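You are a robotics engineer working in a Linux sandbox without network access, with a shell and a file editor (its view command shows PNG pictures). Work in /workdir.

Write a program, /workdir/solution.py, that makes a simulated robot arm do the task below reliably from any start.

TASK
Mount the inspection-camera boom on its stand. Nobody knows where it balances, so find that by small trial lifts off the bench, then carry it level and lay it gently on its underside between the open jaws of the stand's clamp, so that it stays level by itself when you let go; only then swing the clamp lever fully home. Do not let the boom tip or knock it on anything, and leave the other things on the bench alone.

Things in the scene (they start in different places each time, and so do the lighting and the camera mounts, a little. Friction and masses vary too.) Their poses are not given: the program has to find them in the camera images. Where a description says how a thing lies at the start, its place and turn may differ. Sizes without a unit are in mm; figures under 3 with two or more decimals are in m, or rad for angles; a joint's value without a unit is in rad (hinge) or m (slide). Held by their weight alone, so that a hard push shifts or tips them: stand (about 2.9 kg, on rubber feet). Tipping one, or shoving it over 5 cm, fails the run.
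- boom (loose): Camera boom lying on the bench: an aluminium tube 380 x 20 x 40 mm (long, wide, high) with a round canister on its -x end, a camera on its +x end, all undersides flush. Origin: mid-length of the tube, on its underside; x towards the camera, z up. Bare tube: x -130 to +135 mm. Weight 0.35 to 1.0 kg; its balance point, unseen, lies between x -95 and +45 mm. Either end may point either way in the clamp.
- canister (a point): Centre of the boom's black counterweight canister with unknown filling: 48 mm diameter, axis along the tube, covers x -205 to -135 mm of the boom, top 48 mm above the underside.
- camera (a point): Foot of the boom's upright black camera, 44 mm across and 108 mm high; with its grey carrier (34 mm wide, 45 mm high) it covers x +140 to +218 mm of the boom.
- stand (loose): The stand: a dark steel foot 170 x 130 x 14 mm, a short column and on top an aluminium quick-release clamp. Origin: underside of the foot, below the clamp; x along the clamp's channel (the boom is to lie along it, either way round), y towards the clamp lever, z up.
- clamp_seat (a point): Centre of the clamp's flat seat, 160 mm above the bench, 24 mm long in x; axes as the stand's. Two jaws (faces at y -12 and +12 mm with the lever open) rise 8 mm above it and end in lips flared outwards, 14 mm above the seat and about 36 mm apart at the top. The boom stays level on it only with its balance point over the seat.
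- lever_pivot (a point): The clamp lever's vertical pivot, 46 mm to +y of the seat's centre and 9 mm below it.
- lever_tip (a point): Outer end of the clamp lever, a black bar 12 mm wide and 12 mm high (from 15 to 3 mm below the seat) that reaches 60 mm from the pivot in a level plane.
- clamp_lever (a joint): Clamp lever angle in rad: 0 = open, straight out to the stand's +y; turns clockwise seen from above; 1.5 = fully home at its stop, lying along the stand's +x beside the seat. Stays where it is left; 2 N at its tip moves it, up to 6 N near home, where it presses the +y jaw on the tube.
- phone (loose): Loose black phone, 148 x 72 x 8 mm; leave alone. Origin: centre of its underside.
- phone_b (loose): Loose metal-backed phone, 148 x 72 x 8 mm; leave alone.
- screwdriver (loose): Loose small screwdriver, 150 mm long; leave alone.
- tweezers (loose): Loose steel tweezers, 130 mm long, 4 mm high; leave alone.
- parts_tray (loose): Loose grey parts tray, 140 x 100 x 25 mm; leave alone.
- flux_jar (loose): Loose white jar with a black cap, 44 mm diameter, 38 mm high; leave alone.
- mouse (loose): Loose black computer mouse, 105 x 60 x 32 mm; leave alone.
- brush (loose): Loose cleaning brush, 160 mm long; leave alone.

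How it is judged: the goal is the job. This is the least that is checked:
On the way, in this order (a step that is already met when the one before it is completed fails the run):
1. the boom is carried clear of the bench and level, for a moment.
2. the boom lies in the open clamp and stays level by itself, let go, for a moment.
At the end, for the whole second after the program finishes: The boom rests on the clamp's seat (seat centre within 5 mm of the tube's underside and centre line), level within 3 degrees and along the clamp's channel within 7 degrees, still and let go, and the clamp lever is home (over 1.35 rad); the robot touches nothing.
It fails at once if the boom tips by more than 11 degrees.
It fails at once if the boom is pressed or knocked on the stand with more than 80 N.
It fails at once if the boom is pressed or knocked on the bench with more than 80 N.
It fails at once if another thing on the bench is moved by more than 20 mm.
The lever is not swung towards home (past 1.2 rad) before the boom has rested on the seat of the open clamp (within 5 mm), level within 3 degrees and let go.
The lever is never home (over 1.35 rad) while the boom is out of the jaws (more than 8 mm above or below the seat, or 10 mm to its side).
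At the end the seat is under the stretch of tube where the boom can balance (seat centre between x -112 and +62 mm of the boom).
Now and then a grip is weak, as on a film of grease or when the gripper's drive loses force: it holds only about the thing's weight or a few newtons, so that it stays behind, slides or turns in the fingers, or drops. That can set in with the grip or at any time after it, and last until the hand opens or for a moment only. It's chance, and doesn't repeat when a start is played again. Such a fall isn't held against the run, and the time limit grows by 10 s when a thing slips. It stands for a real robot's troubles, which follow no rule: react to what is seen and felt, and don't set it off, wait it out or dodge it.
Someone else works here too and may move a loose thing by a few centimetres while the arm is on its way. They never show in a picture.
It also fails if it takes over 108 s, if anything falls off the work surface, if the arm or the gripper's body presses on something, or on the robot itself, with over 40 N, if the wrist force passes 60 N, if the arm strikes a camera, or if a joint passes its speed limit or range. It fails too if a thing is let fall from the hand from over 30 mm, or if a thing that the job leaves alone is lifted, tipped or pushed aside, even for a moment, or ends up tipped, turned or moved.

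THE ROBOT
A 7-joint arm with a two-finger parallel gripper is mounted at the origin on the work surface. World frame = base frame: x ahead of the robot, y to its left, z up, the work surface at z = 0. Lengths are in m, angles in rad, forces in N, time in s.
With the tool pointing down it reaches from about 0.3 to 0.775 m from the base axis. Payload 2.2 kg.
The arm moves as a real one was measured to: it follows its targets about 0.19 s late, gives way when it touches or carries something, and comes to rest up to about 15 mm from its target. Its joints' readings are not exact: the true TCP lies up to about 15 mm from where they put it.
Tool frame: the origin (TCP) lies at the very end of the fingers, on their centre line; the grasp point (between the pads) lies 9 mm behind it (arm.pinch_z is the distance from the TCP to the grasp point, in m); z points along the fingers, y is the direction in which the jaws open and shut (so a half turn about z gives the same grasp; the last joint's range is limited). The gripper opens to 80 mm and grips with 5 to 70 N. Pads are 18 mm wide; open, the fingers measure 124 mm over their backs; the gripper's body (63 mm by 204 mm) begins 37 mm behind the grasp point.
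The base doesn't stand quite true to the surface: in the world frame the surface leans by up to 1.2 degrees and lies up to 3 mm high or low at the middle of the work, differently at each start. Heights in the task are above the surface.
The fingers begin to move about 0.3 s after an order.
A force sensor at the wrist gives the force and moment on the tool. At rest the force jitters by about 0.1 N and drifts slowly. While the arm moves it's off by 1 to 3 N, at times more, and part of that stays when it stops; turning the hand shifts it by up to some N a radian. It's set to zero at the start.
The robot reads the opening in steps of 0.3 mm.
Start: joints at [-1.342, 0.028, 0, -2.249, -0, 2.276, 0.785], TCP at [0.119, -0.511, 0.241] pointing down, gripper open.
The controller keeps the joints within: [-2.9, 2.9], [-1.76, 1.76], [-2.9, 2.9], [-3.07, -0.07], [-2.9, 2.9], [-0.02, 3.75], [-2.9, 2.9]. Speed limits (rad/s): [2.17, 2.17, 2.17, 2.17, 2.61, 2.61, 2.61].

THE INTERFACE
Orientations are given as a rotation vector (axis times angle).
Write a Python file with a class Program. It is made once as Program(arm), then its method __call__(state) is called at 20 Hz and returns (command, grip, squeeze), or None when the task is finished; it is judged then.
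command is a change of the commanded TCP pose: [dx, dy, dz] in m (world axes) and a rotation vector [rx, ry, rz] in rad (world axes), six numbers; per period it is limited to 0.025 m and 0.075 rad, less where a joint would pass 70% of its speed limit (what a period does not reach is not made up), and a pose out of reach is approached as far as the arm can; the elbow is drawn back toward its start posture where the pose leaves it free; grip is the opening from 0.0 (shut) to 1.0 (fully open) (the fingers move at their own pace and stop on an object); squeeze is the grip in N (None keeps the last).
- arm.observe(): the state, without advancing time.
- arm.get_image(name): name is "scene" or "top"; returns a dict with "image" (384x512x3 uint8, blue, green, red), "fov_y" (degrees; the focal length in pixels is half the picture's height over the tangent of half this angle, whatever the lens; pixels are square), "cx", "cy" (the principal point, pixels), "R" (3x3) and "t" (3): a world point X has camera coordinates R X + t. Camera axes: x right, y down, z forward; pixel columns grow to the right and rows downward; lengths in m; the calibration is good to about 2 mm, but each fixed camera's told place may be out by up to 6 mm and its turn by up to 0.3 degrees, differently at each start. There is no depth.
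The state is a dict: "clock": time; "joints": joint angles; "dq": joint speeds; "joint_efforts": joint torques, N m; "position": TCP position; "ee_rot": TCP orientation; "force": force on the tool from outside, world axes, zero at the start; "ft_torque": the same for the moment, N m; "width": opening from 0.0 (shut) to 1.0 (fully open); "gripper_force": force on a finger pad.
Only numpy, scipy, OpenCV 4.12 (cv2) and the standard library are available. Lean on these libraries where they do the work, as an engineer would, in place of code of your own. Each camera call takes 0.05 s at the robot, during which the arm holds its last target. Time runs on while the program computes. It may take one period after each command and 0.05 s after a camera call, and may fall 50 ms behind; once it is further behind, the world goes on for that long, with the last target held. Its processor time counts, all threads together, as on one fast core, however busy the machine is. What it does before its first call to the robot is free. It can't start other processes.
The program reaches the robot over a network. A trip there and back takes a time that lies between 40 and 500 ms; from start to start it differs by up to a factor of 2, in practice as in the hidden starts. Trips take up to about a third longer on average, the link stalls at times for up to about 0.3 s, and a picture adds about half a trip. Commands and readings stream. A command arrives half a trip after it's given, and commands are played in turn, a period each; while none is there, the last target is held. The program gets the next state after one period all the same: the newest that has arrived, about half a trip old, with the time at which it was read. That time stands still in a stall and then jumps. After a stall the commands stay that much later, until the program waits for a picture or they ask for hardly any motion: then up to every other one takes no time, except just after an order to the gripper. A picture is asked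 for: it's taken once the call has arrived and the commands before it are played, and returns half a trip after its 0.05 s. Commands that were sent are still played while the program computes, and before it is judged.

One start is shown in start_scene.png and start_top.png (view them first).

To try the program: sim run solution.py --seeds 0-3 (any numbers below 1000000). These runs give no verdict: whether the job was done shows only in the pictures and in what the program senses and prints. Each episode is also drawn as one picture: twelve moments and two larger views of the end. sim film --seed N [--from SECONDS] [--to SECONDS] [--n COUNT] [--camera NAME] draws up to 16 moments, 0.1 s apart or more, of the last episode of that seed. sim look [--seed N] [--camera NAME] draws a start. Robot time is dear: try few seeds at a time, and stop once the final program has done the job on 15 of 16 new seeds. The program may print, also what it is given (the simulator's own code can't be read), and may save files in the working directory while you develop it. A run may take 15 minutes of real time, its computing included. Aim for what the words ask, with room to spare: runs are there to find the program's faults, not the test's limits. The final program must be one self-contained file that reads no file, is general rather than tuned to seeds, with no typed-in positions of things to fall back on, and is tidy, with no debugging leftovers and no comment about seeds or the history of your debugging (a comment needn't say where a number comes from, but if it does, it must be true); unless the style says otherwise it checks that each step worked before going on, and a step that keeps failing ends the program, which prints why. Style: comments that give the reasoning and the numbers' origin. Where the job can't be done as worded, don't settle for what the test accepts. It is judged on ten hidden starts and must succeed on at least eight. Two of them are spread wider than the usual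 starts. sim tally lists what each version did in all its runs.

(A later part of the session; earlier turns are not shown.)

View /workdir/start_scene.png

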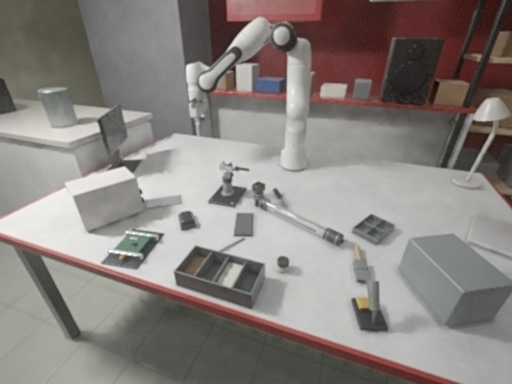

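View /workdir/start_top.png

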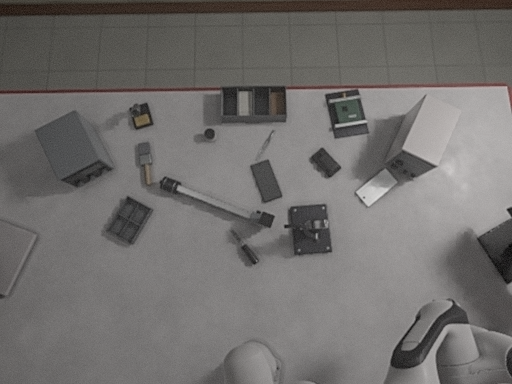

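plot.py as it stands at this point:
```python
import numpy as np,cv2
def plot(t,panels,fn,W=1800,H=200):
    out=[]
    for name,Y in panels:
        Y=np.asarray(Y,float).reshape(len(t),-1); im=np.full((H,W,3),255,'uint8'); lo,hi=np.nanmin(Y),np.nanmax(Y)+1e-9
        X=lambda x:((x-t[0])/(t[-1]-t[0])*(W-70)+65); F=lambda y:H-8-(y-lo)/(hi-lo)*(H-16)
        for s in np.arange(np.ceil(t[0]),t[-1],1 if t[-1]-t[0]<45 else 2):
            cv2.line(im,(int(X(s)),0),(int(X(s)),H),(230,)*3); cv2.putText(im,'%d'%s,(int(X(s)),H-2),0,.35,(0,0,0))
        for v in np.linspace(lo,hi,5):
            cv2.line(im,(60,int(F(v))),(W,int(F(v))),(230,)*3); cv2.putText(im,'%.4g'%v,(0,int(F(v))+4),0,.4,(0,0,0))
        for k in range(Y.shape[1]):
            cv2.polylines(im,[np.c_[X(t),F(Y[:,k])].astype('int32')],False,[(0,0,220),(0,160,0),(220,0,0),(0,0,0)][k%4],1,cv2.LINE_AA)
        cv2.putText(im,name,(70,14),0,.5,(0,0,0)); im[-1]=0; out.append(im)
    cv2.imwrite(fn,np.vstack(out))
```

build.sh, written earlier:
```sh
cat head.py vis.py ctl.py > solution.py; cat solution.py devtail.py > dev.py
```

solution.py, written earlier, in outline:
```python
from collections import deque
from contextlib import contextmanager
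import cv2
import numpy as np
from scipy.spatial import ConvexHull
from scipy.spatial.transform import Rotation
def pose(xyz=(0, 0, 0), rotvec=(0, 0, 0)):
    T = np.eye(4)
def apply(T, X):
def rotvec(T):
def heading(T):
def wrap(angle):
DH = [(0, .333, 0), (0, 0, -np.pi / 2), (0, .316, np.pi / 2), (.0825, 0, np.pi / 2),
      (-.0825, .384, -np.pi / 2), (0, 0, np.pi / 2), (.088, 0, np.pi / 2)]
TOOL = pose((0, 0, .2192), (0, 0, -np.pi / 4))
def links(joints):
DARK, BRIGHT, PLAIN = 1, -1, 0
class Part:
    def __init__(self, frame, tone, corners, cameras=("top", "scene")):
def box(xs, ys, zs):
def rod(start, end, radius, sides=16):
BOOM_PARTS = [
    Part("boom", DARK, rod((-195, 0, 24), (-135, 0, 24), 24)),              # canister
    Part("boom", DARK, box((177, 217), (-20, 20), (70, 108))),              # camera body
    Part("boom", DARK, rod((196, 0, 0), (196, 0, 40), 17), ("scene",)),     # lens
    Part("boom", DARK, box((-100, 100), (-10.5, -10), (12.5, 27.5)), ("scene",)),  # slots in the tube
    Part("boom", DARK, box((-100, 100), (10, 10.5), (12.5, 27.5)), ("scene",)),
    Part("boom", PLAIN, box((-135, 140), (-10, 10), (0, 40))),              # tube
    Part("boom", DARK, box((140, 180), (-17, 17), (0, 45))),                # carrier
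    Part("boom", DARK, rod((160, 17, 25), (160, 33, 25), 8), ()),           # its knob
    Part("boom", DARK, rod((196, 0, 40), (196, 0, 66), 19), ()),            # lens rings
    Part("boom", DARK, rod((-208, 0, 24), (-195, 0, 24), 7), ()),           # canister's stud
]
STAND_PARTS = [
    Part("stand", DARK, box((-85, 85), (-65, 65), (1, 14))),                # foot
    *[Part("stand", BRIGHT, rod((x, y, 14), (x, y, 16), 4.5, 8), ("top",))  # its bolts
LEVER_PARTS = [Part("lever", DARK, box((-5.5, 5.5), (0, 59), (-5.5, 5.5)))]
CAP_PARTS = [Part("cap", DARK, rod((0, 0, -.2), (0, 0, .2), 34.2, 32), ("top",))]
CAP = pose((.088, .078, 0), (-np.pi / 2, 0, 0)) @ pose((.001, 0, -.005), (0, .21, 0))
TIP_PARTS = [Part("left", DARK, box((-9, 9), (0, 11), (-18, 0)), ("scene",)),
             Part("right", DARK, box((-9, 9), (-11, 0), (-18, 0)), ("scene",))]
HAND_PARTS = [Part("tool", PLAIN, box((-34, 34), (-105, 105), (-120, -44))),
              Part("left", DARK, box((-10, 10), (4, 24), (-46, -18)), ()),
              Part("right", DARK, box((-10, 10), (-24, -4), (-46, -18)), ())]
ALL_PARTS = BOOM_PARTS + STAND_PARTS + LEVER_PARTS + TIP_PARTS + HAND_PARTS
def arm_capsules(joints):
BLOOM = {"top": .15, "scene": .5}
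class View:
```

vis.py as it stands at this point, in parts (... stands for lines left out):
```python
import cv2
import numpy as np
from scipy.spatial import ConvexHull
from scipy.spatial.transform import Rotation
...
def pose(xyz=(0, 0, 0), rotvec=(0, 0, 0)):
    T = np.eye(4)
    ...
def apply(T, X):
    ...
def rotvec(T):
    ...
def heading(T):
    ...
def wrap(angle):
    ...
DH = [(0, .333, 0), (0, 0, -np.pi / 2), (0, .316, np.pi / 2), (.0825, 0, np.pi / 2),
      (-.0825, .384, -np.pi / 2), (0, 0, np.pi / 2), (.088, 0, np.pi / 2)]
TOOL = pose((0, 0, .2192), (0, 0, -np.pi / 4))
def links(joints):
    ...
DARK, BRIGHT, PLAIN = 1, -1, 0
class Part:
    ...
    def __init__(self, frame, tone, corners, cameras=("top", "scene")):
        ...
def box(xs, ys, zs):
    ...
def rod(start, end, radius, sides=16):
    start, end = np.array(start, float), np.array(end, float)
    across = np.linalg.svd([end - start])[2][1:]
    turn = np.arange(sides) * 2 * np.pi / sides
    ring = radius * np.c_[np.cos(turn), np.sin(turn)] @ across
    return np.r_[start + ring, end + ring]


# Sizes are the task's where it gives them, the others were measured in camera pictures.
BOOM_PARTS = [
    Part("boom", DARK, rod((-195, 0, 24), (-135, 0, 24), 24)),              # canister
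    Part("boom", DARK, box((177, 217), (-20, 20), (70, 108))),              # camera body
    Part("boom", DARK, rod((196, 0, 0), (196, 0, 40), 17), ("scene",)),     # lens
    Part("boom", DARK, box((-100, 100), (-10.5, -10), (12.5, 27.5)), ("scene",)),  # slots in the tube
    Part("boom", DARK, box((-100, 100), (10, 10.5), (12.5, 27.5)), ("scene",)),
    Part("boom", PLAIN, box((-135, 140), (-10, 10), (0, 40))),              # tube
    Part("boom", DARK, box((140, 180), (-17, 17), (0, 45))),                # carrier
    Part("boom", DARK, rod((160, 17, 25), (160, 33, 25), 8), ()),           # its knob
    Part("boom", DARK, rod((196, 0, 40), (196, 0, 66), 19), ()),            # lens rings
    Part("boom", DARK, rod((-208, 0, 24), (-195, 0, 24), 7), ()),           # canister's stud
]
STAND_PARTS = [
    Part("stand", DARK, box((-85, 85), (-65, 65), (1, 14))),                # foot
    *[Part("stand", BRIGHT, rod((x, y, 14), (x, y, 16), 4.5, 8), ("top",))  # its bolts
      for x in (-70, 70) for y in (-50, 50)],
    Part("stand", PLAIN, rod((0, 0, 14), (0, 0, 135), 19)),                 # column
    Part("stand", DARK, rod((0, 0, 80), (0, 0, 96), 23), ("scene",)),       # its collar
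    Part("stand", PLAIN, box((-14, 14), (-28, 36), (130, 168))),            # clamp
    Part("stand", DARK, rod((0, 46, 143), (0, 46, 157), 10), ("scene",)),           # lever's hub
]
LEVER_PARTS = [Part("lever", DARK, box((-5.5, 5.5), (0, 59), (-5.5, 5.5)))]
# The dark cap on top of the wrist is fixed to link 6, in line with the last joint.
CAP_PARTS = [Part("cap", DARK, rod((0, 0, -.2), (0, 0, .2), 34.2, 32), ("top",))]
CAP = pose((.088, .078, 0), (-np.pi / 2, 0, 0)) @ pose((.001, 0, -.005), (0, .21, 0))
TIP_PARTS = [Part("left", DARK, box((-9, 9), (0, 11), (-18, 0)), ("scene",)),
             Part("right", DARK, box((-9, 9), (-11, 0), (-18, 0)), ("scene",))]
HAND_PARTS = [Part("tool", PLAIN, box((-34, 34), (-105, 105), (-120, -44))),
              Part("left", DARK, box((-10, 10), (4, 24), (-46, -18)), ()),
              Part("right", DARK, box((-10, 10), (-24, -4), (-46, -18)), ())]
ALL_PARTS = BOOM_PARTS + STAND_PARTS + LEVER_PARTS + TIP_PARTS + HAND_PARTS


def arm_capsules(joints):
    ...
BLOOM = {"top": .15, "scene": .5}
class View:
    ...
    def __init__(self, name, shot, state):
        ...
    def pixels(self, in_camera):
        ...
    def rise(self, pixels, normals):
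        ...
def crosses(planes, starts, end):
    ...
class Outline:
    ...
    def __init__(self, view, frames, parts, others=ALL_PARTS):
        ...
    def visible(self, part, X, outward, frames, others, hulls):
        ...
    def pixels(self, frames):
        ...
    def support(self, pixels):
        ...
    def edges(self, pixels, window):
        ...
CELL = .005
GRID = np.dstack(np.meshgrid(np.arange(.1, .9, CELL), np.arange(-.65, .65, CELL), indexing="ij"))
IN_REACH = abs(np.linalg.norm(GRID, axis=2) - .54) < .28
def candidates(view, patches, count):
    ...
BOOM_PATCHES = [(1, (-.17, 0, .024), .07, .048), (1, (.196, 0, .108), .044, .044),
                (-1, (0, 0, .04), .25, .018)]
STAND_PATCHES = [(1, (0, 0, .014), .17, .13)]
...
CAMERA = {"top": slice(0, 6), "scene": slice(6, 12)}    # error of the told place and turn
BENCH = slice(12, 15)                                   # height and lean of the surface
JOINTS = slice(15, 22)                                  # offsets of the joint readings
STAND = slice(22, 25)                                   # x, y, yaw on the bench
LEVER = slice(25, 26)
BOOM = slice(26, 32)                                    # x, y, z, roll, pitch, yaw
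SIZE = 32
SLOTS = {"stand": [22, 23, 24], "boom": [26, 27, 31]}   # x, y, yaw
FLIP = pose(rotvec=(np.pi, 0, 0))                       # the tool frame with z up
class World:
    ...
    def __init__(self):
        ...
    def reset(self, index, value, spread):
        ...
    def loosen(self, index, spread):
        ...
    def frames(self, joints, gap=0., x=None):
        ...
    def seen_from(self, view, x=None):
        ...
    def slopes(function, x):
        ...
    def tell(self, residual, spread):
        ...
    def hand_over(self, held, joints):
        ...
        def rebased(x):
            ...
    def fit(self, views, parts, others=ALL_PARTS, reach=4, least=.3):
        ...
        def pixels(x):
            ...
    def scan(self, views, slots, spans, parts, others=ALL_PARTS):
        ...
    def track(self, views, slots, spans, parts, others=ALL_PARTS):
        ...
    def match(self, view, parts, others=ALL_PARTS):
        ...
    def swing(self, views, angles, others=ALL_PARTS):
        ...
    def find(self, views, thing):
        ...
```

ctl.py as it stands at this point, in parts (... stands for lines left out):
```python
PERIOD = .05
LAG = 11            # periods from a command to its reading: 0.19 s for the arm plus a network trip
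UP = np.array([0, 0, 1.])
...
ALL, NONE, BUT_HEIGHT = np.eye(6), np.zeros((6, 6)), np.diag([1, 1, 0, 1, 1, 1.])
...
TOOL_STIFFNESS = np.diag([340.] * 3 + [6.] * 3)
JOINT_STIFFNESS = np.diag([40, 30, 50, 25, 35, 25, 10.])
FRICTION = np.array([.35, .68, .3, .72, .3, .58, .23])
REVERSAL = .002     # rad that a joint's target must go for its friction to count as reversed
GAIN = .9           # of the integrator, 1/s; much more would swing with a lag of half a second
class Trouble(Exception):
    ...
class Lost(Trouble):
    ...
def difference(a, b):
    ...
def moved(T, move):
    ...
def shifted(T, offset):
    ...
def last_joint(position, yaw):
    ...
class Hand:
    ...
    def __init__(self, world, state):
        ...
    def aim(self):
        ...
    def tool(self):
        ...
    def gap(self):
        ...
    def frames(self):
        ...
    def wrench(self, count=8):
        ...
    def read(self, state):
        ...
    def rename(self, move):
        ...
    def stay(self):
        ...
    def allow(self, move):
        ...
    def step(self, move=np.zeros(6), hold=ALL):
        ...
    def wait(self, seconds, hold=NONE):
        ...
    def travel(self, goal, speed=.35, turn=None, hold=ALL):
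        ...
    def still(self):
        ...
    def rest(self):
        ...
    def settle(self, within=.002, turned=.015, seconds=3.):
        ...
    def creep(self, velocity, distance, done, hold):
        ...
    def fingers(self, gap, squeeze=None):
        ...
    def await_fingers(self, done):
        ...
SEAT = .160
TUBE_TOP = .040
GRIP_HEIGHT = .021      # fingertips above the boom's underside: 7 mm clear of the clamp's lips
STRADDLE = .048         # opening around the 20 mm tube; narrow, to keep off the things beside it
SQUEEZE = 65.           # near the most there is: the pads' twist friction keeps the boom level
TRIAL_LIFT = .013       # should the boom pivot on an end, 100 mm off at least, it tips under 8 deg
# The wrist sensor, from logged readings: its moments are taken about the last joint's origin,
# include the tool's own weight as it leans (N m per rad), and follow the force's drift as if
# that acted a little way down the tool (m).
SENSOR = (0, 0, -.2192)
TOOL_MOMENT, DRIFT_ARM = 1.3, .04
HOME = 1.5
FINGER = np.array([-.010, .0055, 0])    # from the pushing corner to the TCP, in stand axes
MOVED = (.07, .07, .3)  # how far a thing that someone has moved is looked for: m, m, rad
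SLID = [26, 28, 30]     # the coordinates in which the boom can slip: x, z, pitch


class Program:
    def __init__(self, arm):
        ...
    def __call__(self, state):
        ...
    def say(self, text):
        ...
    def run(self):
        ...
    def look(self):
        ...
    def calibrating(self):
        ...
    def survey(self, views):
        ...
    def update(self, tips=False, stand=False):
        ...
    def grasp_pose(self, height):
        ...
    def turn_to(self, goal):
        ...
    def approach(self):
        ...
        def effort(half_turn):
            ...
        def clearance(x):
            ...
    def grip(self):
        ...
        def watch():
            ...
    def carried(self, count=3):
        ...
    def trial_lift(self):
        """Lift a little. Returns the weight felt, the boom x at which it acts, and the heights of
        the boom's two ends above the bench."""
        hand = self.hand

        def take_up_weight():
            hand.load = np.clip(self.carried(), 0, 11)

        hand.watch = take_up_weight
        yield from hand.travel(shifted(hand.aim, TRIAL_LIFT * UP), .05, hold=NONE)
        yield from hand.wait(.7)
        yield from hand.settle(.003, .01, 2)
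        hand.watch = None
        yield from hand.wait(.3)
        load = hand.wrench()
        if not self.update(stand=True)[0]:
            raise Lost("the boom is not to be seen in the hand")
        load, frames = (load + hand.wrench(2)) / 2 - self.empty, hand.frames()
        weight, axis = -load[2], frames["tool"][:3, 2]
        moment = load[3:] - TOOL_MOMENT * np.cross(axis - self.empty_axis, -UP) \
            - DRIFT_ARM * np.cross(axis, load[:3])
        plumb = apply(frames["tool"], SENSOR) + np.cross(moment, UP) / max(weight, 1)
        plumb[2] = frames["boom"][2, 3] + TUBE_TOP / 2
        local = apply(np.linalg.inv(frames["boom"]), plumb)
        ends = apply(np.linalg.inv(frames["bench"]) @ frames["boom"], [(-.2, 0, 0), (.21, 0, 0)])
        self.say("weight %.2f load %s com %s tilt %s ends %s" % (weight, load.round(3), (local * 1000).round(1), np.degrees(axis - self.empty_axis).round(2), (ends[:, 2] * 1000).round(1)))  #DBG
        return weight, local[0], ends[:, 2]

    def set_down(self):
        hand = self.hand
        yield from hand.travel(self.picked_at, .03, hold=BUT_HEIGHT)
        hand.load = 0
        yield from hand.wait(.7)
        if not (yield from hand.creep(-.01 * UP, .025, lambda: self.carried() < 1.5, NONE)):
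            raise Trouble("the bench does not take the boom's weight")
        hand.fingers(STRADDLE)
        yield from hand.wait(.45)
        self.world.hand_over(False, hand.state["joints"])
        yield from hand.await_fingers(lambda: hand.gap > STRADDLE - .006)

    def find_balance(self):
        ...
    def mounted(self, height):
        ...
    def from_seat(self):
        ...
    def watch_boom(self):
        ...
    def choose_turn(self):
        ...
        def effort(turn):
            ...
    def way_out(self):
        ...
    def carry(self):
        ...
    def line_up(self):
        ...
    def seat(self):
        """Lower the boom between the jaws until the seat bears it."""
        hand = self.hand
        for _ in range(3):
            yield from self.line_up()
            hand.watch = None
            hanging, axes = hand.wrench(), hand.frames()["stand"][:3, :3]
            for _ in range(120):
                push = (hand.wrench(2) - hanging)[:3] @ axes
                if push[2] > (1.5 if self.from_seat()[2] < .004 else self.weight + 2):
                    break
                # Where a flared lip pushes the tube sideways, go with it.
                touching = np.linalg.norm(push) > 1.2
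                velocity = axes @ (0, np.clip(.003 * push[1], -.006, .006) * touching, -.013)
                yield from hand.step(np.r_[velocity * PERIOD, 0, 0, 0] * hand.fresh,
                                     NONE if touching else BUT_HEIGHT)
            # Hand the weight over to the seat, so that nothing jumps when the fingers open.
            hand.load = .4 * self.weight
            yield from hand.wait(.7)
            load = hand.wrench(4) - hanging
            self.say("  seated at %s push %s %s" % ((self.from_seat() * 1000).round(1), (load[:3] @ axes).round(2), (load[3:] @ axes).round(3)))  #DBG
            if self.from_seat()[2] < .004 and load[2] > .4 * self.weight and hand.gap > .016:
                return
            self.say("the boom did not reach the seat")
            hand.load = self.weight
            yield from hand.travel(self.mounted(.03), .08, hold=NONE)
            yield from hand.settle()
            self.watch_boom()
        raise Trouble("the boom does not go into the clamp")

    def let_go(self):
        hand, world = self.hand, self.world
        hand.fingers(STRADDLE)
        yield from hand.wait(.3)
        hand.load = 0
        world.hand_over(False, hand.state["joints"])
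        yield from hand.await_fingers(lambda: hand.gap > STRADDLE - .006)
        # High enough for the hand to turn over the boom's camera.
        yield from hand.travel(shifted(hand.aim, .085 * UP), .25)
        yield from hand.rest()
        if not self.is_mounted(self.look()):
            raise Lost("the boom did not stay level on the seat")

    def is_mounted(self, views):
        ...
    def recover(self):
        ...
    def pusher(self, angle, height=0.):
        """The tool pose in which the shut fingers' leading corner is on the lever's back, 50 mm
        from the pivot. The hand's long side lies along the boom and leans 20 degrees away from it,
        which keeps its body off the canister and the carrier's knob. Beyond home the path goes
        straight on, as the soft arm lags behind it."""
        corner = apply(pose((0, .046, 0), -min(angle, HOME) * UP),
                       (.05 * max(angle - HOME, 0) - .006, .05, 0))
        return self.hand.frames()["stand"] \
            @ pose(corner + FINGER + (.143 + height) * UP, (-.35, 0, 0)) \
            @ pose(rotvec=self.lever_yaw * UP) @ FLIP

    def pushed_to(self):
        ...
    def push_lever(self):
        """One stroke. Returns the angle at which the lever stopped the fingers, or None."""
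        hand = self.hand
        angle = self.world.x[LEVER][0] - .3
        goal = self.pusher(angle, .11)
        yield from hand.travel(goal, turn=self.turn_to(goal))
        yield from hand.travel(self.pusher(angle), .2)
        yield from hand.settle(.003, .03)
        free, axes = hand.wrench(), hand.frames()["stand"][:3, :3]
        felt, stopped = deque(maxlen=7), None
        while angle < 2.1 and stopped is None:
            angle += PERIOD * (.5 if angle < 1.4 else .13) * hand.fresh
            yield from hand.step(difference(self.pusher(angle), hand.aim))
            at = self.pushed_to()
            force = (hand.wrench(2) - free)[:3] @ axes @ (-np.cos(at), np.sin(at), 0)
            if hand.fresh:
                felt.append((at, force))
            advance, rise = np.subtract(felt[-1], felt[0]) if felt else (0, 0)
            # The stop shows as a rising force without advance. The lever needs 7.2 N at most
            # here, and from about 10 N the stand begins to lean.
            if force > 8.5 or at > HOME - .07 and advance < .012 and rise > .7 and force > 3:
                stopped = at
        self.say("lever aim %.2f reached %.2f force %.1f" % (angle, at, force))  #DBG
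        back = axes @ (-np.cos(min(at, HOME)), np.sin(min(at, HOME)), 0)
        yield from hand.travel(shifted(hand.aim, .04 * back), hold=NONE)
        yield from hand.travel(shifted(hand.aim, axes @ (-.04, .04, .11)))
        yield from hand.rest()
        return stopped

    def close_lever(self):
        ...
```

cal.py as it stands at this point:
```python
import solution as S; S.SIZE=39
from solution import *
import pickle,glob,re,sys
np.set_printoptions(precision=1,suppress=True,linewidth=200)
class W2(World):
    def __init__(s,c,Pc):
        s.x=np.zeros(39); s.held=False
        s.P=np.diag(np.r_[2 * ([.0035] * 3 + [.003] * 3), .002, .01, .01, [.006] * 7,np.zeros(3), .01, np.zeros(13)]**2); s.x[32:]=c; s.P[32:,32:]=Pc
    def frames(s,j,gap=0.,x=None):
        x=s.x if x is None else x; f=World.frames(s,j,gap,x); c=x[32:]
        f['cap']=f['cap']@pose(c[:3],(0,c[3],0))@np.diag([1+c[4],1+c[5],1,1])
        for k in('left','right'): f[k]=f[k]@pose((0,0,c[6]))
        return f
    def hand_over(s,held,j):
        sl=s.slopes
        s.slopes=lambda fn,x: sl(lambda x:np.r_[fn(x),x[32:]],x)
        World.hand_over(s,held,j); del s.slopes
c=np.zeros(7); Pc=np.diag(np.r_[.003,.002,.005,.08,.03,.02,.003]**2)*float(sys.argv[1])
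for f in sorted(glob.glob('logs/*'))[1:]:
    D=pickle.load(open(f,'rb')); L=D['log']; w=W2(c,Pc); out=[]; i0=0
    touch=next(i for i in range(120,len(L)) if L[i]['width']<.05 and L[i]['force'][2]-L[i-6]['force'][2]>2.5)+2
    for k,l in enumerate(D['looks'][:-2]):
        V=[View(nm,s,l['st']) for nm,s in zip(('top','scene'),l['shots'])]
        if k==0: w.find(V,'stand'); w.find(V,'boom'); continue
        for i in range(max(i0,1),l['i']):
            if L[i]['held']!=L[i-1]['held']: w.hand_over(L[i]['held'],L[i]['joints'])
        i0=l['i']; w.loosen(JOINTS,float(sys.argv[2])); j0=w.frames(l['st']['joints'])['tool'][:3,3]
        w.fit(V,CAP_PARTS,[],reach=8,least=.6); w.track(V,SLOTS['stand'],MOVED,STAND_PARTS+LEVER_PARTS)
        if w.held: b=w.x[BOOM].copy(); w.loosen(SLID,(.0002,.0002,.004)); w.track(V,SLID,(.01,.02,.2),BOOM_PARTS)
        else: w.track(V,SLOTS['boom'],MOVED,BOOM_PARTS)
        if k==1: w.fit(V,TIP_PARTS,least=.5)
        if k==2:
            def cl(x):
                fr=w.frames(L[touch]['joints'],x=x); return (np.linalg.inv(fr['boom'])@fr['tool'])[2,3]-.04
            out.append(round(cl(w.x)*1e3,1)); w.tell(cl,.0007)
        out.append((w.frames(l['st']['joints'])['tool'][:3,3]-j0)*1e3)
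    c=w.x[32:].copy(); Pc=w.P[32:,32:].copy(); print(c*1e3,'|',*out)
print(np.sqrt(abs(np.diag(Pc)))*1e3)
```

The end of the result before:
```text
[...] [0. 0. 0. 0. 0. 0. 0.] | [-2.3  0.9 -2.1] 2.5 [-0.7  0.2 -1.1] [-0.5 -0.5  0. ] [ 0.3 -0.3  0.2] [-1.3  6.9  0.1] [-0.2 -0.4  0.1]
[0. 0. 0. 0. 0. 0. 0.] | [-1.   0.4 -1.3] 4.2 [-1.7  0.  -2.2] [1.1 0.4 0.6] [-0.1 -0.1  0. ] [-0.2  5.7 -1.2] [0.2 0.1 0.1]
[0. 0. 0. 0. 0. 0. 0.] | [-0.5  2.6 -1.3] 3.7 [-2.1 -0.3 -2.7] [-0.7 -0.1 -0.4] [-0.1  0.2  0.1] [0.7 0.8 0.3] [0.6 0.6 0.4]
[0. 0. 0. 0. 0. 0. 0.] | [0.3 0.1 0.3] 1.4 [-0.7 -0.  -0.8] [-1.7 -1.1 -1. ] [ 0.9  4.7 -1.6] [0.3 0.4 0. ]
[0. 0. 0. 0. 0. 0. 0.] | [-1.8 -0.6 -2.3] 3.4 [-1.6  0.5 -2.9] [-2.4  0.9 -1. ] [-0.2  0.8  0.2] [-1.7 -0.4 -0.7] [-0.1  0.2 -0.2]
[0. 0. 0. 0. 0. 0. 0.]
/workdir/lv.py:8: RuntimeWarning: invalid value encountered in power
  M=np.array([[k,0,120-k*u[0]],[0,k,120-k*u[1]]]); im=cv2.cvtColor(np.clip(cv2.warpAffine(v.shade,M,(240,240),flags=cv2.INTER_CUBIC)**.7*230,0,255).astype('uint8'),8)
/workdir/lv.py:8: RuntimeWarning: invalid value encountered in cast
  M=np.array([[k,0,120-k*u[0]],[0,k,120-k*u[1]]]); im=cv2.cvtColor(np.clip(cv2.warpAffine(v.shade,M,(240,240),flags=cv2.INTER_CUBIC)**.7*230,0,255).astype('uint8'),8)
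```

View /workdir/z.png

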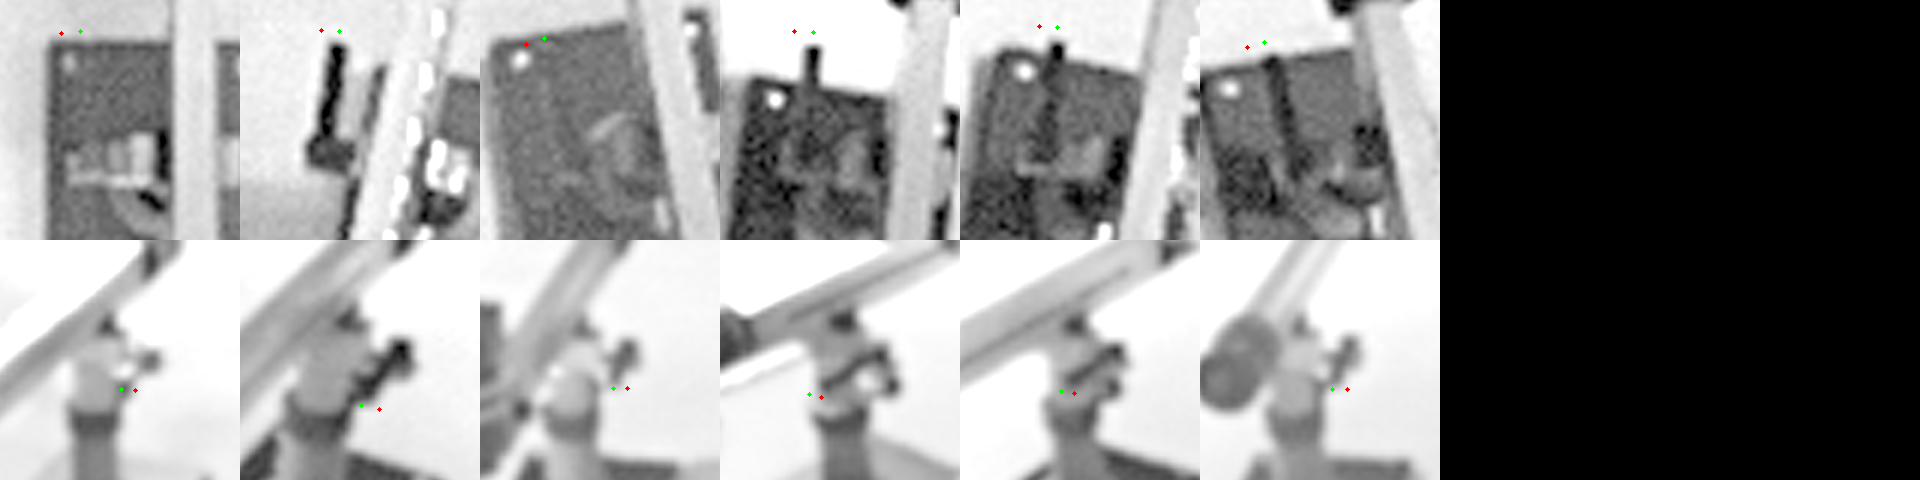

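```bash
cd /workdir; python3 - <<'E'
s=open('vis.py').read()
def rep(a,b):
    global s
    assert a in s,a
    s=s.replace(a,b)
rep('''rod((0, 0, -.2), (0, 0, .2), 34.2, 32), ("top",))]
CAP = pose((.088, .078, 0), (-np.pi / 2, 0, 0)) @ pose((.001, 0, -.005), (0, .21, 0))''','''rod((0, 0, -.2), (0, 0, .2), 1, 32) * (35, 33.8, 1), ("top",))]
CAP = pose((.0865, .076, .002), (-np.pi / 2, 0, 0)) @ pose(rotvec=(0, .23, 0))''')
rep("(0, 11), (-18, 0))","(0, 11), (-20, -2))");rep("(-11, 0), (-18, 0))","(-11, 0), (-20, -2))");s=s.replace("(-46, -18)","(-46, -20)")
open('vis.py','w').write(s)
s=open('ctl.py').read()
rep('''            hand.load = .4 * self.weight
            yield from hand.wait(.7)
''','''            hand.load = 0
            yield from hand.travel(shifted(hand.aim, ((hand.tool - hand.aim)[2, 3] - .001) * UP),
                                   .05, hold=NONE)
            yield from hand.wait(.6)
''')
rep('''        yield from hand.wait(.3)
        hand.load = 0
''','''        yield from hand.wait(.3)
''')
rep("            # The stop shows as a rising force without advance. The lever needs 7.2 N at most\n            # here, and from about 10 N the stand begins to lean.\n            if force > 8.5 or at > HOME - .07 and advance < .012 and rise > .7 and force > 3:",
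"            # The stop shows as force without advance. The lag adds some 1.5 N, which takes the\n            # push past the 7 N the lever may need here; from about 10 N the stand would lean.\n            if force > 8.5 or force > 6 and abs(at - passed[0]) < .012:")
rep('''            if hand.fresh:
                felt.append((at, force))
            advance, rise = np.subtract(felt[-1], felt[0]) if felt else (0, 0)
''','''            if hand.fresh:
                passed.append(at)
''')
rep("felt, stopped = deque(maxlen=7), None","passed, stopped = deque([angle], 7), None")
rep("(.05 * max(angle - HOME, 0) - .006, .05, 0))","(.052 * max(angle - HOME, 0) - .006, .052, 0))");rep("back, 50 mm","back, 52 mm")
rep("angle < 2.1 and","angle < 2.2 and"); rep("[-.010, .0055, 0]","[-.010, .007, 0]")
open('ctl.py','w').write(s)
E
python3 -c "
from vis import *
print(CAP.round(4)); print((pose((.088, .078, 0), (-np.pi / 2, 0, 0)) @ pose((.001, 0, -.005), (0, .21, 0))@pose((-.0031,-.0022,.0025),(0,.02,0))).round(4))"
sh build.sh; cat dev.py > rock.py; cat >> rock.py <<'E'
_B2=Program
class Program(_B2):
    def line_up(s):
        yield from _B2.line_up(s); s._hang=s.hand.wrench(); s._hT=s.hand.tool
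    def let_go(s):
        h=s.hand; a=shifted(h.aim,-.004*UP); ax=h.frames()['stand'][:3,:3]; out=[]
        for t in(.04,-.04,0):
            yield from h.travel(moved(a,np.r_[0,0,0,ax[:,1]*t]),hold=NONE); yield from h.wait(1.3)
            w=h.wrench()-s._hang; fr=h.frames(); S=np.linalg.inv(fr['stand']); ref=apply(S@fr['tool'],SENSOR)
            dz=fr['tool'][:3,2]-s._hT[:3,2]
            M=(w[3:]-(TOOL_MOMENT+s.weight*.21)*np.cross(dz,-UP))@ax; F=w[:3]@ax
            out.append((round(1e3*(ref[0]+((SEAT-ref[2])*F[0]-M[1])/F[2]),1),round(np.degrees(np.arcsin((S@fr['boom'])[2,0])),1),round(F[2],1)))
        s.say('ROCK %s'%np.array(out).tolist())
        yield from h.travel(shifted(a,.004*UP),hold=NONE)
        yield from _B2.let_go(s)
E
sim run rock.py --seeds 7-10 | grep -v "cap \|gap \|from seat\|N, bal"
```

```text
[[ 0.9737  0.      0.228   0.0865]
 [-0.228   0.      0.9737  0.076 ]
 [-0.     -1.      0.      0.002 ]
 [ 0.      0.      0.      1.    ]]
[[ 0.9737  0.      0.228   0.0865]
 [-0.228   0.      0.9737  0.0761]
 [-0.     -1.      0.      0.0022]
 [ 0.      0.      0.      1.    ]]
seed 7: ran (68.53 s, 2.04 s of it while the program computed)
  peaks (forces smoothed over 0.04 s; joint_speed as a share of its limit): {'wrist_N': 7.36, 'joint_speed': 0.39}
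  printed:
    logs/r2143743_61.pkl
      0.6 s  stand at [ 0.418  0.176 -0.259], match 0.96
      0.6 s  boom at [ 0.546 -0.286  1.527], match 0.73
     16.0 s    touch off by -3.2
     22.4 s  weight 5.34 load [ 2.140e-01  1.000e-03 -5.341e+00  7.500e-02  2.300e-02 -1.000e-03] com [-42.5   1.9  20.6] tilt [0.77 0.01 0.01] ends [12.4 12.4]
     30.7 s  weight 5.18 load [-1.660e-01  1.900e-02 -5.184e+00 -1.400e-02  2.000e-02 -1.000e-03] com [-42.2   2.3  20.5] tilt [ 0.39 -0.15  0.  ] ends [12.4 11. ]
     42.6 s    seated at [0.7 0.3 0.8] push [-0.35 -0.7   6.12] [-0.128  0.178 -0.   ]
     47.6 s  ROCK [[13.5, 1.5, 8.9], [-15.0, -2.8, 9.1], [-12.3, -0.8, 9.0]]
     50.9 s    mounted 0.72 [3.8 1.3 0.6] pitch -0.8
     64.0 s  lever aim 1.93 reached 1.52 force 6.0
     66.9 s  lever (np.float32(1.8666289), np.float64(1.6400000000000001))
     66.9 s    mounted 0.76 [ 3.5 -2.   1.2] pitch -0.3
     66.9 s  done
seed 8: ran (67.49 s, 2.07 s of it while the program computed)
  peaks (forces smoothed over 0.04 s; joint_speed as a share of its limit): {'wrist_N': 7.21, 'joint_speed': 0.42}; upsets: ['boom was moved 16 mm at 5.8 s']
  printed:
    logs/r2143742_422.pkl
      0.9 s  stand at [ 0.588  0.145 -0.075], match 0.94
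      0.9 s  boom at [ 0.488 -0.196  0.579], match 0.77
     14.8 s    touch off by 1.2
     20.9 s  weight 5.13 load [-2.00e-02 -1.00e-03 -5.13e+00 -5.00e-03  3.00e-02  0.00e+00] com [-20.2  -1.6  20. ] tilt [ 0.28 -0.01 -0.  ] ends [11.9 13.9]
     29.4 s  weight 5.19 load [-2.740e-01 -4.800e-02 -5.187e+00  1.200e-02 -4.000e-03 -1.000e-03] com [-23.5   1.   19.9] tilt [ 0.25 -0.08 -0.  ] ends [13.4 13.5]
     41.3 s    seated at [ 1.1 -1.4  3.3] push [ 0.04 -0.37  5.19] [-0.09   0.1    0.002]
     46.3 s  ROCK [[4.9, -2.0, 8.0], [-18.8, 2.6, 8.7], [-13.5, 0.4, 7.9]]
     49.9 s    mounted 0.70 [3.3 0.7 0.5] pitch -0.1
     62.7 s  lever aim 1.97 reached 1.53 force 6.1
     65.9 s  lever (np.float32(1.8942089), np.float64(1.52))
     65.9 s    mounted 0.71 [ 3.6 -2.   0.2] pitch -0.0
     65.9 s  done
seed 9: ran (73.92 s, 2.19 s of it while the program computed)
  peaks (forces smoothed over 0.04 s; joint_speed as a share of its limit): {'wrist_N': 10.91, 'joint_speed': 0.46}; upsets: ['boom was moved 22 mm at 5.8 s']
  printed:
    logs/r2143743_615.pkl
      1.0 s  stand at [ 0.613 -0.285  0.247], match 0.96
      1.0 s  boom at [0.457 0.287 1.416], match 0.78
     15.6 s    touch off by 1.5
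     22.6 s  weight 6.24 load [ 3.300e-02  8.000e-02 -6.237e+00  1.570e-01 -3.100e-02 -6.000e-03] com [-49.2  -5.   20. ] tilt [-0.11  0.08  0.  ] ends [13.  15.2]
     32.3 s  weight 5.75 load [-3.980e-01 -1.460e-01 -5.747e+00  1.400e-02  2.000e-03 -4.000e-03] com [-53.8  -0.1  19.7] tilt [ 0.19  0.12 -0.  ] ends [13.3 13.9]
     46.6 s    seated at [ 1.2 -0.5  3.3] push [ 0.01 -0.33  5.72] [-0.063  0.007 -0.002]
     51.5 s  ROCK [[12.8, -2.2, 8.5], [-7.4, 1.7, 8.6], [4.4, 0.2, 7.9]]
     55.6 s    mounted 0.69 [ 3.  -1.2  0.5] pitch -0.9
     68.3 s  lever aim 1.84 reached 1.49 force 6.3
     72.2 s  lever (np.float32(0.8644271), np.float64(1.6400000000000001))
     72.2 s    mounted 0.71 [ 2.9 -2.4  0.5] pitch -0.9
     72.2 s  done
seed 10: ran (69.27 s, 1.74 s of it while the program computed)
  peaks (forces smoothed over 0.04 s; joint_speed as a share of its limit): {'wrist_N': 9.42, 'joint_speed': 0.6}
  printed:
    logs/r2143743_881.pkl
      0.7 s  stand at [ 0.512 -0.324  0.288], match 0.91
      0.7 s  boom at [0.439 0.174 1.912], match 0.71
     15.6 s    touch off by 1.9
     21.7 s  weight 8.29 load [ 2.000e-02  6.000e-03 -8.289e+00  1.580e-01  1.090e-01 -1.000e-03] com [-51.1  -6.2  20.8] tilt [0.13 0.13 0.  ] ends [12.1 13.3]
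     30.6 s  weight 8.39 load [-0.117 -0.088 -8.395 -0.042  0.026  0.011] com [-51.   -2.3  20.6] tilt [0.25 0.09 0.  ] ends [14.1 13.7]
     44.1 s    seated at [0.9 0.4 2.4] push [ 0.3  -0.19  8.46] [0.091 0.057 0.004]
     49.0 s  ROCK [[6.1, 2.2, 11.7], [-14.1, -1.6, 11.8], [-11.5, -0.1, 11.3]]
     52.6 s    mounted 0.81 [ 2.3 -2.   1.5] pitch 0.1
     64.3 s  lever aim 1.76 reached 1.51 force 6.2
     67.6 s  lever (np.float32(0.87100255), np.float64(1.52))
     67.6 s    mounted 0.80 [ 1.8 -2.5  1. ] pitch -0.2
     67.6 s  done
seed 7 drawn, picture: /workdir/pics/film_32_7.png
seed 8 drawn, picture: /workdir/pics/film_32_8.png
seed 9 drawn, picture: /workdir/pics/film_32_9.png
seed 10 drawn, picture: /workdir/pics/film_32_10.png
4 run
```

```bash
cd /workdir; cat > tq.py <<'E'
import pickle,glob,sys
from solution import *
from plot import plot
ims=[]
for f in sys.argv[1:]:
    L=[l for l in pickle.load(open(f,'rb'))['log'] if 14<l['clock']<36]
    g=lambda k:np.array([l[k] for l in L]); t=g('clock'); z=np.array([links(l['joints'])[7][:3,2] for l in L]);F=g('force');M=g('ft_torque');M=M-M[30]
    plot(t,[('M',np.clip(M,-.2,.2)),('Fxy',np.clip(F[:,:2]-F[30,:2],-1,1)),('tilt, w',np.c_[np.degrees(z[:,:2]-z[30,:2]),g('width'),F[:,2]/8])],'z.png',H=220); ims.append(cv2.imread('z.png'))
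cv2.imwrite('z.png',np.vstack(ims))
E
python3 tq.py logs/r2143743_615.pkl logs/r2143743_881.pkl
```

View /workdir/z.png

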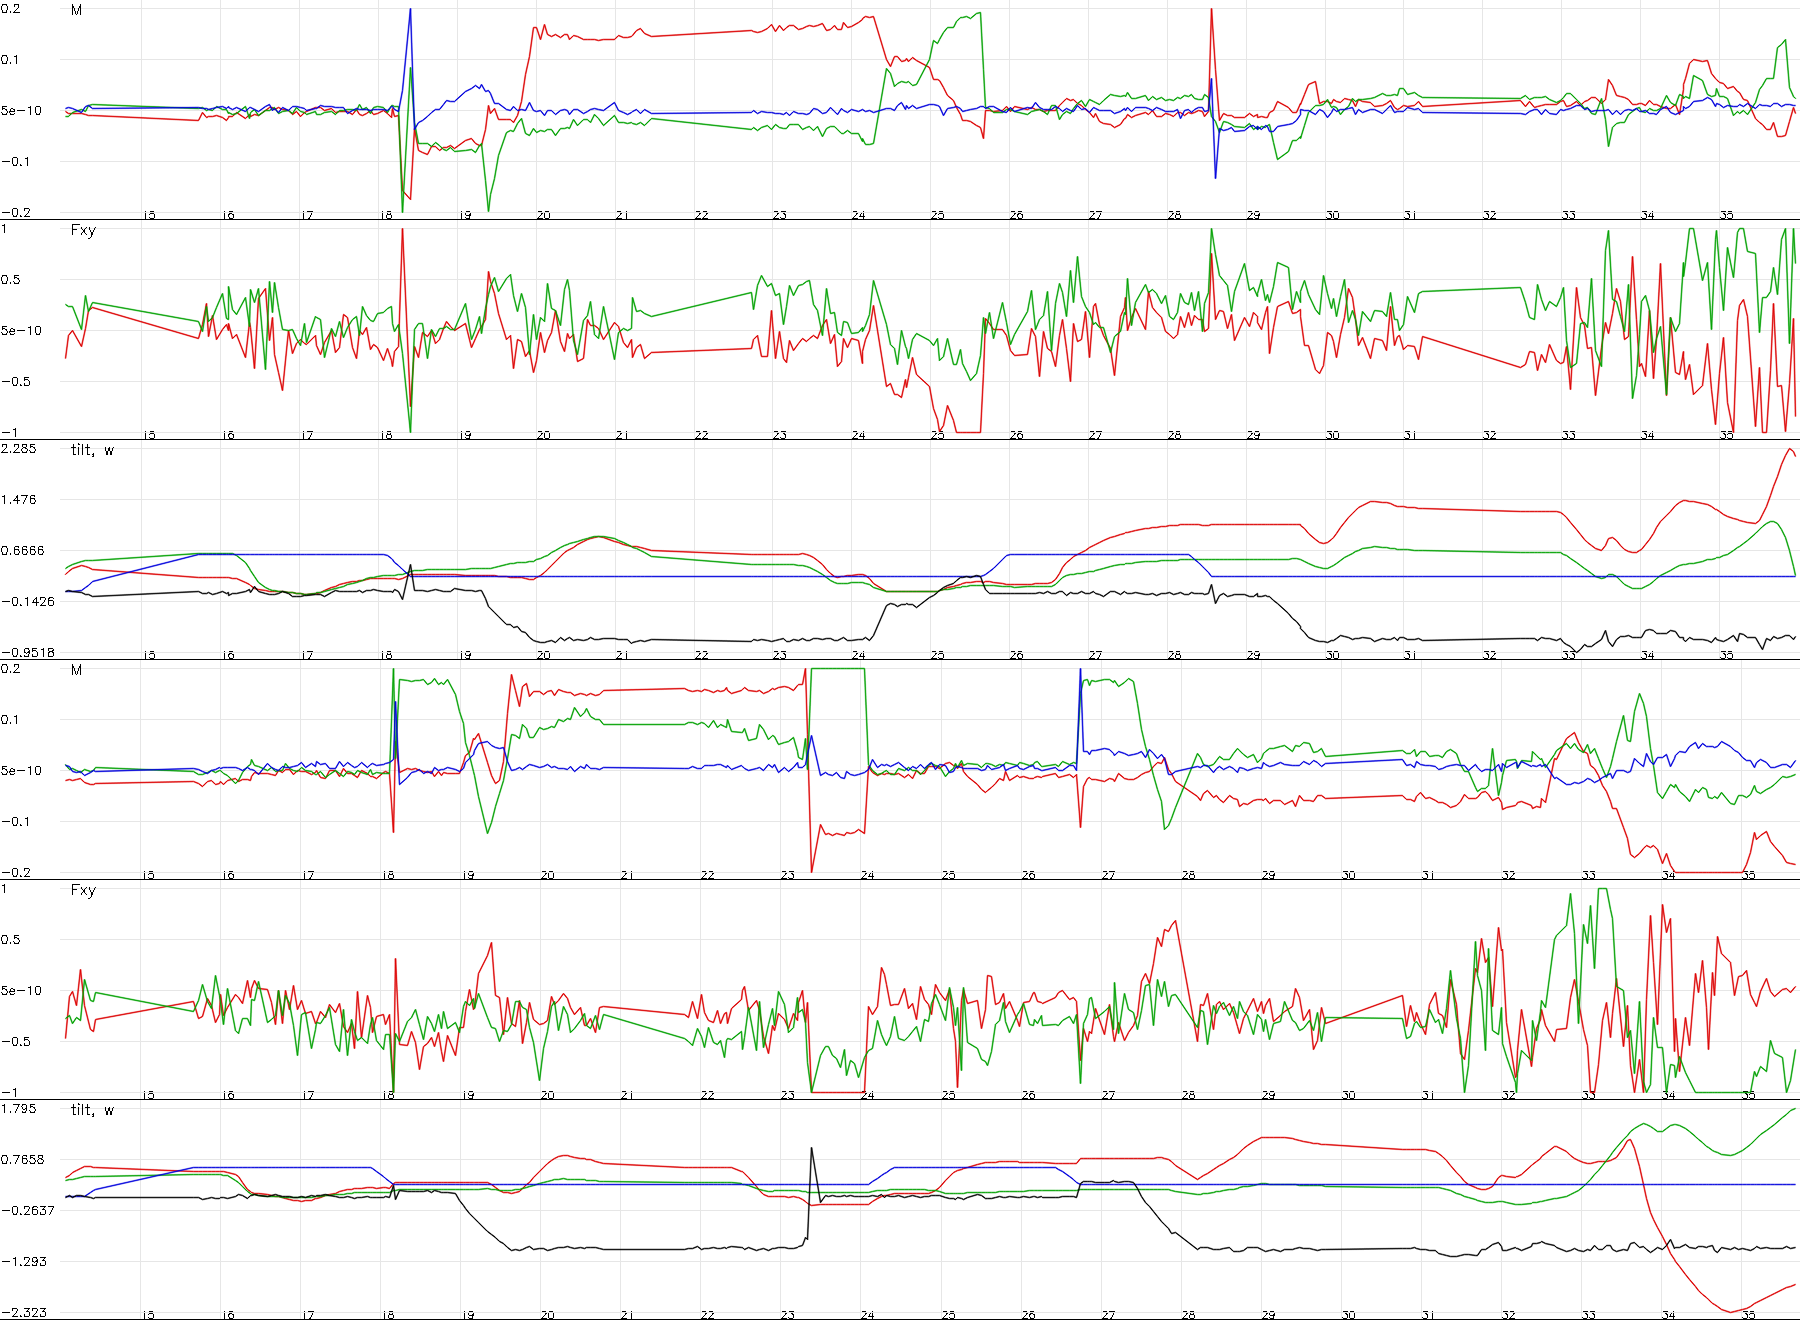

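```bash
cd /workdir; cat > com.py <<'E'
import pickle,glob,sys
from solution import *
np.set_printoptions(precision=1,suppress=True,linewidth=200)
R=[]
for f in sorted(glob.glob('logs/*'))[int(sys.argv[1]):]:
    D=pickle.load(open(f,'rb'));L=D['log']; xf=L[-1]['x']; row=[]
    for i,t in D['said']:
        if not str(t).startswith('weight'): continue
        j=max(k for k in range(1,i) if L[k]['grip']==0 and L[k-1]['grip']>0)+9
        wr=lambda i:np.mean([np.r_[l['force'],l['ft_torque']] for l in L[i-8:i]],0)
        load=wr(i)-wr(j); o=[]
        for mode in ('now','final','final bench','raw'):
            w=World(); w.x=L[min(i,len(L)-1)]['x'].copy(); w.held=True
            if mode!='now': w.x[:22]=xf[:22]
            if mode=='raw': w.x[JOINTS]=0
            fr=w.frames(L[i-1]['joints']); up=fr['bench'][:3,2] if 'bench' in mode else UP
            ax=fr['tool'][:3,2]; a0=w.frames(L[j]['joints'])['tool'][:3,2]
            M=load[3:]-TOOL_MOMENT*np.cross(ax-a0,-UP)-DRIFT_ARM*np.cross(ax,load[:3])
            p=apply(fr['tool'],SENSOR)+np.cross(M,up)/-load[2]-up*.215
            o.append(apply(np.linalg.inv(fr['boom']),p)[:2]*1e3)
        print(f[-12:],*o,xf[BENCH]*1e3,xf[JOINTS]*1e3,load[:2]/-load[2]*1e3); R.append(o)
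print(np.sqrt((np.array(R)[:,:,1]**2).mean(0)))
E
python3 com.py 0
```

```text
0561_224.pkl [-54.2   1. ] [-52.9   0.9] [-54.3  -2.3] [-55.    0.1] [ 0.7 -0.6 16.7] [  4.5  -0.3   4.5  -6.4  20.8   2.3 -11.9] [-21.6  62.4]
0561_224.pkl [-51.    1.5] [-49.4   1.3] [-50.8  -1.9] [-51.8   0.3] [ 0.7 -0.6 16.7] [  4.5  -0.3   4.5  -6.4  20.8   2.3 -11.9] [ -6.4 -25.1]
0561_604.pkl [-59.6  -1.5] [-61.9  -2.4] [-59.4   0.1] [-60.9   1. ] [ 0.3 15.7 -4.8] [-3.2  2.6  9.2 -5.3 22.2  2.5 -0.6] [ 7.7 19.5]
0561_604.pkl [-60.   -1.8] [-62.   -2.3] [-59.5   0.1] [-61.    0.3] [ 0.3 15.7 -4.8] [-3.2  2.6  9.2 -5.3 22.2  2.5 -0.6] [43.5 10.4]
42481_69.pkl [-11.3  -0.9] [-12.5  -1.1] [-10.9  -0. ] [-10.5   0.1] [3.  6.5 6.2] [ 4.9  1.2  3.6 -9.2 19.4  5.1 -6.2] [-6.7 -9. ]
42481_69.pkl [-10.5   1. ] [-11.7   0.8] [-10.1   1.9] [-9.7  2.2] [3.  6.5 6.2] [ 4.9  1.2  3.6 -9.2 19.4  5.1 -6.2] [-69.4  33.8]
2483_334.pkl [-60.    0.4] [-59.1   1. ] [-62.1  -3. ] [-60.7  -2.5] [-1.1 19.5 12.5] [-3.2  7.2  8.7  0.6 18.8 -0.5 -2.9] [-2.2 23.6]
2483_334.pkl [-57.7  -0.6] [-56.9   0.1] [-59.9  -3.9] [-58.5  -4. ] [-1.1 19.5 12.5] [-3.2  7.2  8.7  0.6 18.8 -0.5 -2.9] [-4.9 21.5]
2483_480.pkl [-25.9   3.7] [-26.4   3. ] [-23.5   0.6] [-26.1   5.5] [ -2.8   7.7 -16. ] [ 2.6  0.7  3.  -7.1 19.5  0.7  2.2] [48.8 36.7]
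2484_688.pkl [-70.9   0. ] [-71.4   1.2] [-69.8  -1.4] [-69.6  -3.4] [ 1.4  0.9 14.1] [ -3.4   4.9   5.5 -10.2  13.9  -2.1  -7.9] [12.9 49.8]
2484_688.pkl [-68.2   0.5] [-68.9   1.3] [-67.3  -1.3] [-67.   -3.5] [ 1.4  0.9 14.1] [ -3.4   4.9   5.5 -10.2  13.9  -2.1  -7.9] [-23.8 -10. ]
3742_422.pkl [-19.6  -0.1] [-21.9  -1.2] [-22.9  -0.8] [-21.5   3.2] [-0.7 -1.   5.1] [-0.8  7.8  8.7 -2.1 19.8 -3.4  0.9] [ 3.2 15.9]
3742_422.pkl [-22.1   2. ] [-24.3   1.1] [-25.4   1.5] [-24.    5.5] [-0.7 -1.   5.1] [-0.8  7.8  8.7 -2.1 19.8 -3.4  0.9] [-34.6  14.4]
43743_61.pkl [-42.4   0.4] [-43.4   1.5] [-40.   -0.4] [-40.    1.5] [ 1.2 15.3 -9.5] [ 2.4  4.9  7.1 -2.3 13.8  1.4  4.1] [ 15.3 -13.9]
43743_61.pkl [-42.    1.6] [-42.8   2.4] [-39.4   0.5] [-39.3   2.2] [ 1.2 15.3 -9.5] [ 2.4  4.9  7.1 -2.3 13.8  1.4  4.1] [-16.8   5.4]
3743_615.pkl [-50.6  -2.6] [-51.2  -3.2] [-52.7   0.5] [-51.1   0.5] [-1.1 -4.2 18.1] [ 3.8  5.2  7.6 -4.2 18.  -1.9 -8.3] [-12.6  13.4]
3743_615.pkl [-54.3  -1.9] [-54.9  -2.3] [-56.4   1.4] [-54.9   1.4] [-1.1 -4.2 18.1] [ 3.8  5.2  7.6 -4.2 18.  -1.9 -8.3] [-45.1 -22. ]
3743_881.pkl [-50.5  -5.3] [-51.6  -5.6] [-48.6  -5. ] [-49.6  -1.9] [ 1.3 12.1  7.4] [-2.   4.7  7.2 -5.3 15.6 -4.3 -4.4] [-0.8  5.2]
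3743_881.pkl [-50.7  -2.1] [-51.7  -2.4] [-48.7  -1.8] [-49.6   1.1] [ 1.3 12.1  7.4] [-2.   4.7  7.2 -5.3 15.6 -4.3 -4.4] [-10.7  -8.2]
[2.  2.2 2.  2.7]
```

```bash
cd /workdir; python3 - <<'E'
s=open('cal.py').read()
s=s.replace('SIZE=39','SIZE=46').replace('zeros(39)','zeros(46)').replace('zeros(13)','zeros(20)').replace('[.006] * 7','[float(sys.argv[3])] * 7')
s=s.replace("f=World.frames(s,j,gap,x);","f=World.frames(s,j+x[39:],gap,x);").replace("c=np.zeros(7); Pc=np.diag(np.r_[.003,.002,.005,.08,.03,.02,.003]**2)*float(sys.argv[1])","c=np.zeros(14); Pc=np.diag(np.r_[.003,.003,.005,.08,.03,.02,.003,[.015]*7]**2); JJ=[]")
s=s.replace("for f in sorted(glob.glob('logs/*'))[1:]:","for n,f in enumerate(sorted(glob.glob('logs/*'))[1:]*2):\n    if n==int(sys.argv[1]): Pc=Pc*4; JJ=[]")
s=s.replace("'|',*out)","'|',*out,w.x[JOINTS]*1e3); JJ.append(w.x[JOINTS])")+"print(np.std(JJ,0)*1e3)\n"
open('cal.py','w').write(s)
E
python3 cal.py 10 .0007 .005 | tail -12
```

```text
[ -0.3   2.2  -0.6   0.9   3.3  -0.5   0.2  -0.9   6.3   8.2  -1.5  31.8  -7.1 -16. ] | [-1.3  2.  -0.3] 1.2 [-0.5  0.1 -0.3] [1.  0.1 0.6] [-0.   0.1 -0. ] [-0.4 -0.9  0.7] [0.1 0.3 0.2] [ 1.6 -1.4  0.6  0.7  1.2 -1.1 -3.7]
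[ -1.    2.3  -0.5  -7.3   1.4  -0.2   0.1  -1.7   5.6   9.2  -1.   31.7 -10.5 -13.8] | [ 0.7 -0.1  1.1] 1.3 [-0.6  0.1 -0.7] [-0.1 -0.5  0.2] [ 0.3 -0.3  0.2] [-1.2 -0.1 -0. ] [-0.1 -0.4  0.1] [-0.7 -2.8 -0.1 -1.5  0.7 -1.   5.7]
[ -0.6   2.3  -0.8  -5.8   2.3   1.8   0.2  -0.6   5.2   8.2  -2.3  31.9  -8.6 -14.6] | [ 0.3 -0.5 -0.1] 1.2 [-0.2 -0.  -0.3] [-0.   0.8  0.1] [-0.1 -0.  -0. ] [-0.4  0.6 -0.5] [ 0.1 -0.1 -0. ] [ 1.1 -0.4 -0.3 -2.4 -1.5  2.9 -1.1]
[ -0.3   2.5  -0.5  -1.6   3.2   1.4   0.   -1.7   5.9   8.9  -1.9  31.8  -7.  -14.3] | [ 0.6 -0.4  0. ] 1.3 [-0.7 -0.  -0.6] [ 0.6 -0.5  0.2] [ 0.1 -0.1  0.1] [ 0.3 -1.9  0.1] [0.3 0.1 0.2] [-1.4  3.2 -1.7  4.9 -1.7 -0.8  3.4]
[  0.2   2.6  -0.9   2.8   5.1   1.6   0.   -1.2   5.3   8.2  -2.5  32.   -5.8 -13.9] | [ 1.5 -0.9  1.8] -1.1 [0.6 0.1 0.7] [-1.6 -0.6 -0.8] [ 0.1  0.1 -1.3] [ 0.2  0.1 -0.1] [ 0.1 -0.7 -1.9 -0.1 -0.4 -0.1  3.6]
[  0.2   2.6  -1.    5.9   6.7   0.9   0.   -2.5   5.8   9.   -2.6  32.1  -5.5 -14.9] | [-1.4  0.7 -2.2] -0.3 [0.2 0.2 0.4] [0.5 0.4 0.2] [ 0.  -0.   0.2] [-1.6 -2.9 -0.3] [-0.3 -0.2 -0.4] [-2.4  2.5 -0.6 -1.4 -1.3  1.4 -3.9]
[  0.5   2.8  -0.9   0.7   4.1   1.9   0.1  -3.    6.    9.3  -2.7  33.   -4.9 -15.5] | [-0.5 -1.3 -0.2] 0.7 [ 0.1 -0.4  0.3] [-0.4  1.6 -0.3] [-0.3 -0.7 -0.1] [ 0.5  1.6 -0.5] [-0.3  0.4 -0.1] [-0.8  2.3  0.9  1.8  3.3 -3.1  1. ]
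[ -0.    2.7  -0.7   7.7   7.4   0.7   0.2  -3.8   6.3  10.3  -2.1  32.4  -5.5 -14.5] | [-2.6 -2.  -2.5] -2.9 [ 1.4 -0.4  1.6] [1.5 0.3 0.7] [0.3 0.4 0. ] [-1.1  1.9  0.1] [-0.   0.3 -0.1] [1.  0.1 2.  0.  1.5 3.8 3.2]
[  0.6   2.5  -1.3   6.1   7.1   1.    0.2  -3.    6.4   9.8  -2.3  32.3  -4.4 -14.9] | [1.6 1.7 1.7] 0.2 [-0.5  0.  -0.5] [-2.3  1.6 -0.9] [-0.1 -0.3 -0.2] [-1.  -1.6 -0.1] [ 0.2  0.1 -0.3] [ 1.8  1.1  1.3 -0.3 -0.6  1.8 -6.2]
[  0.7   2.5  -1.5   8.9   8.4   1.4   0.2  -3.3   6.6  10.1  -2.4  32.2  -4.  -15.2] | [-0.   0.1 -0.9] 0.4 [0.3 0.2 0.4] [-0.7  1.3 -0.1] [-0.   0.   0.1] [-1.9 -1.7 -0.4] [ 0.3 -0.2  0.1] [-1.9  1.2  0.7 -0.9  0.6  0.3 -5.1]
[0.8 0.4 0.7 9.  5.2 1.7 0.5 2.9 1.8 2.7 2.3 2.4 3.2 2.4]
[1.4 1.8 1.2 2.  1.5 2.  4. ]
```

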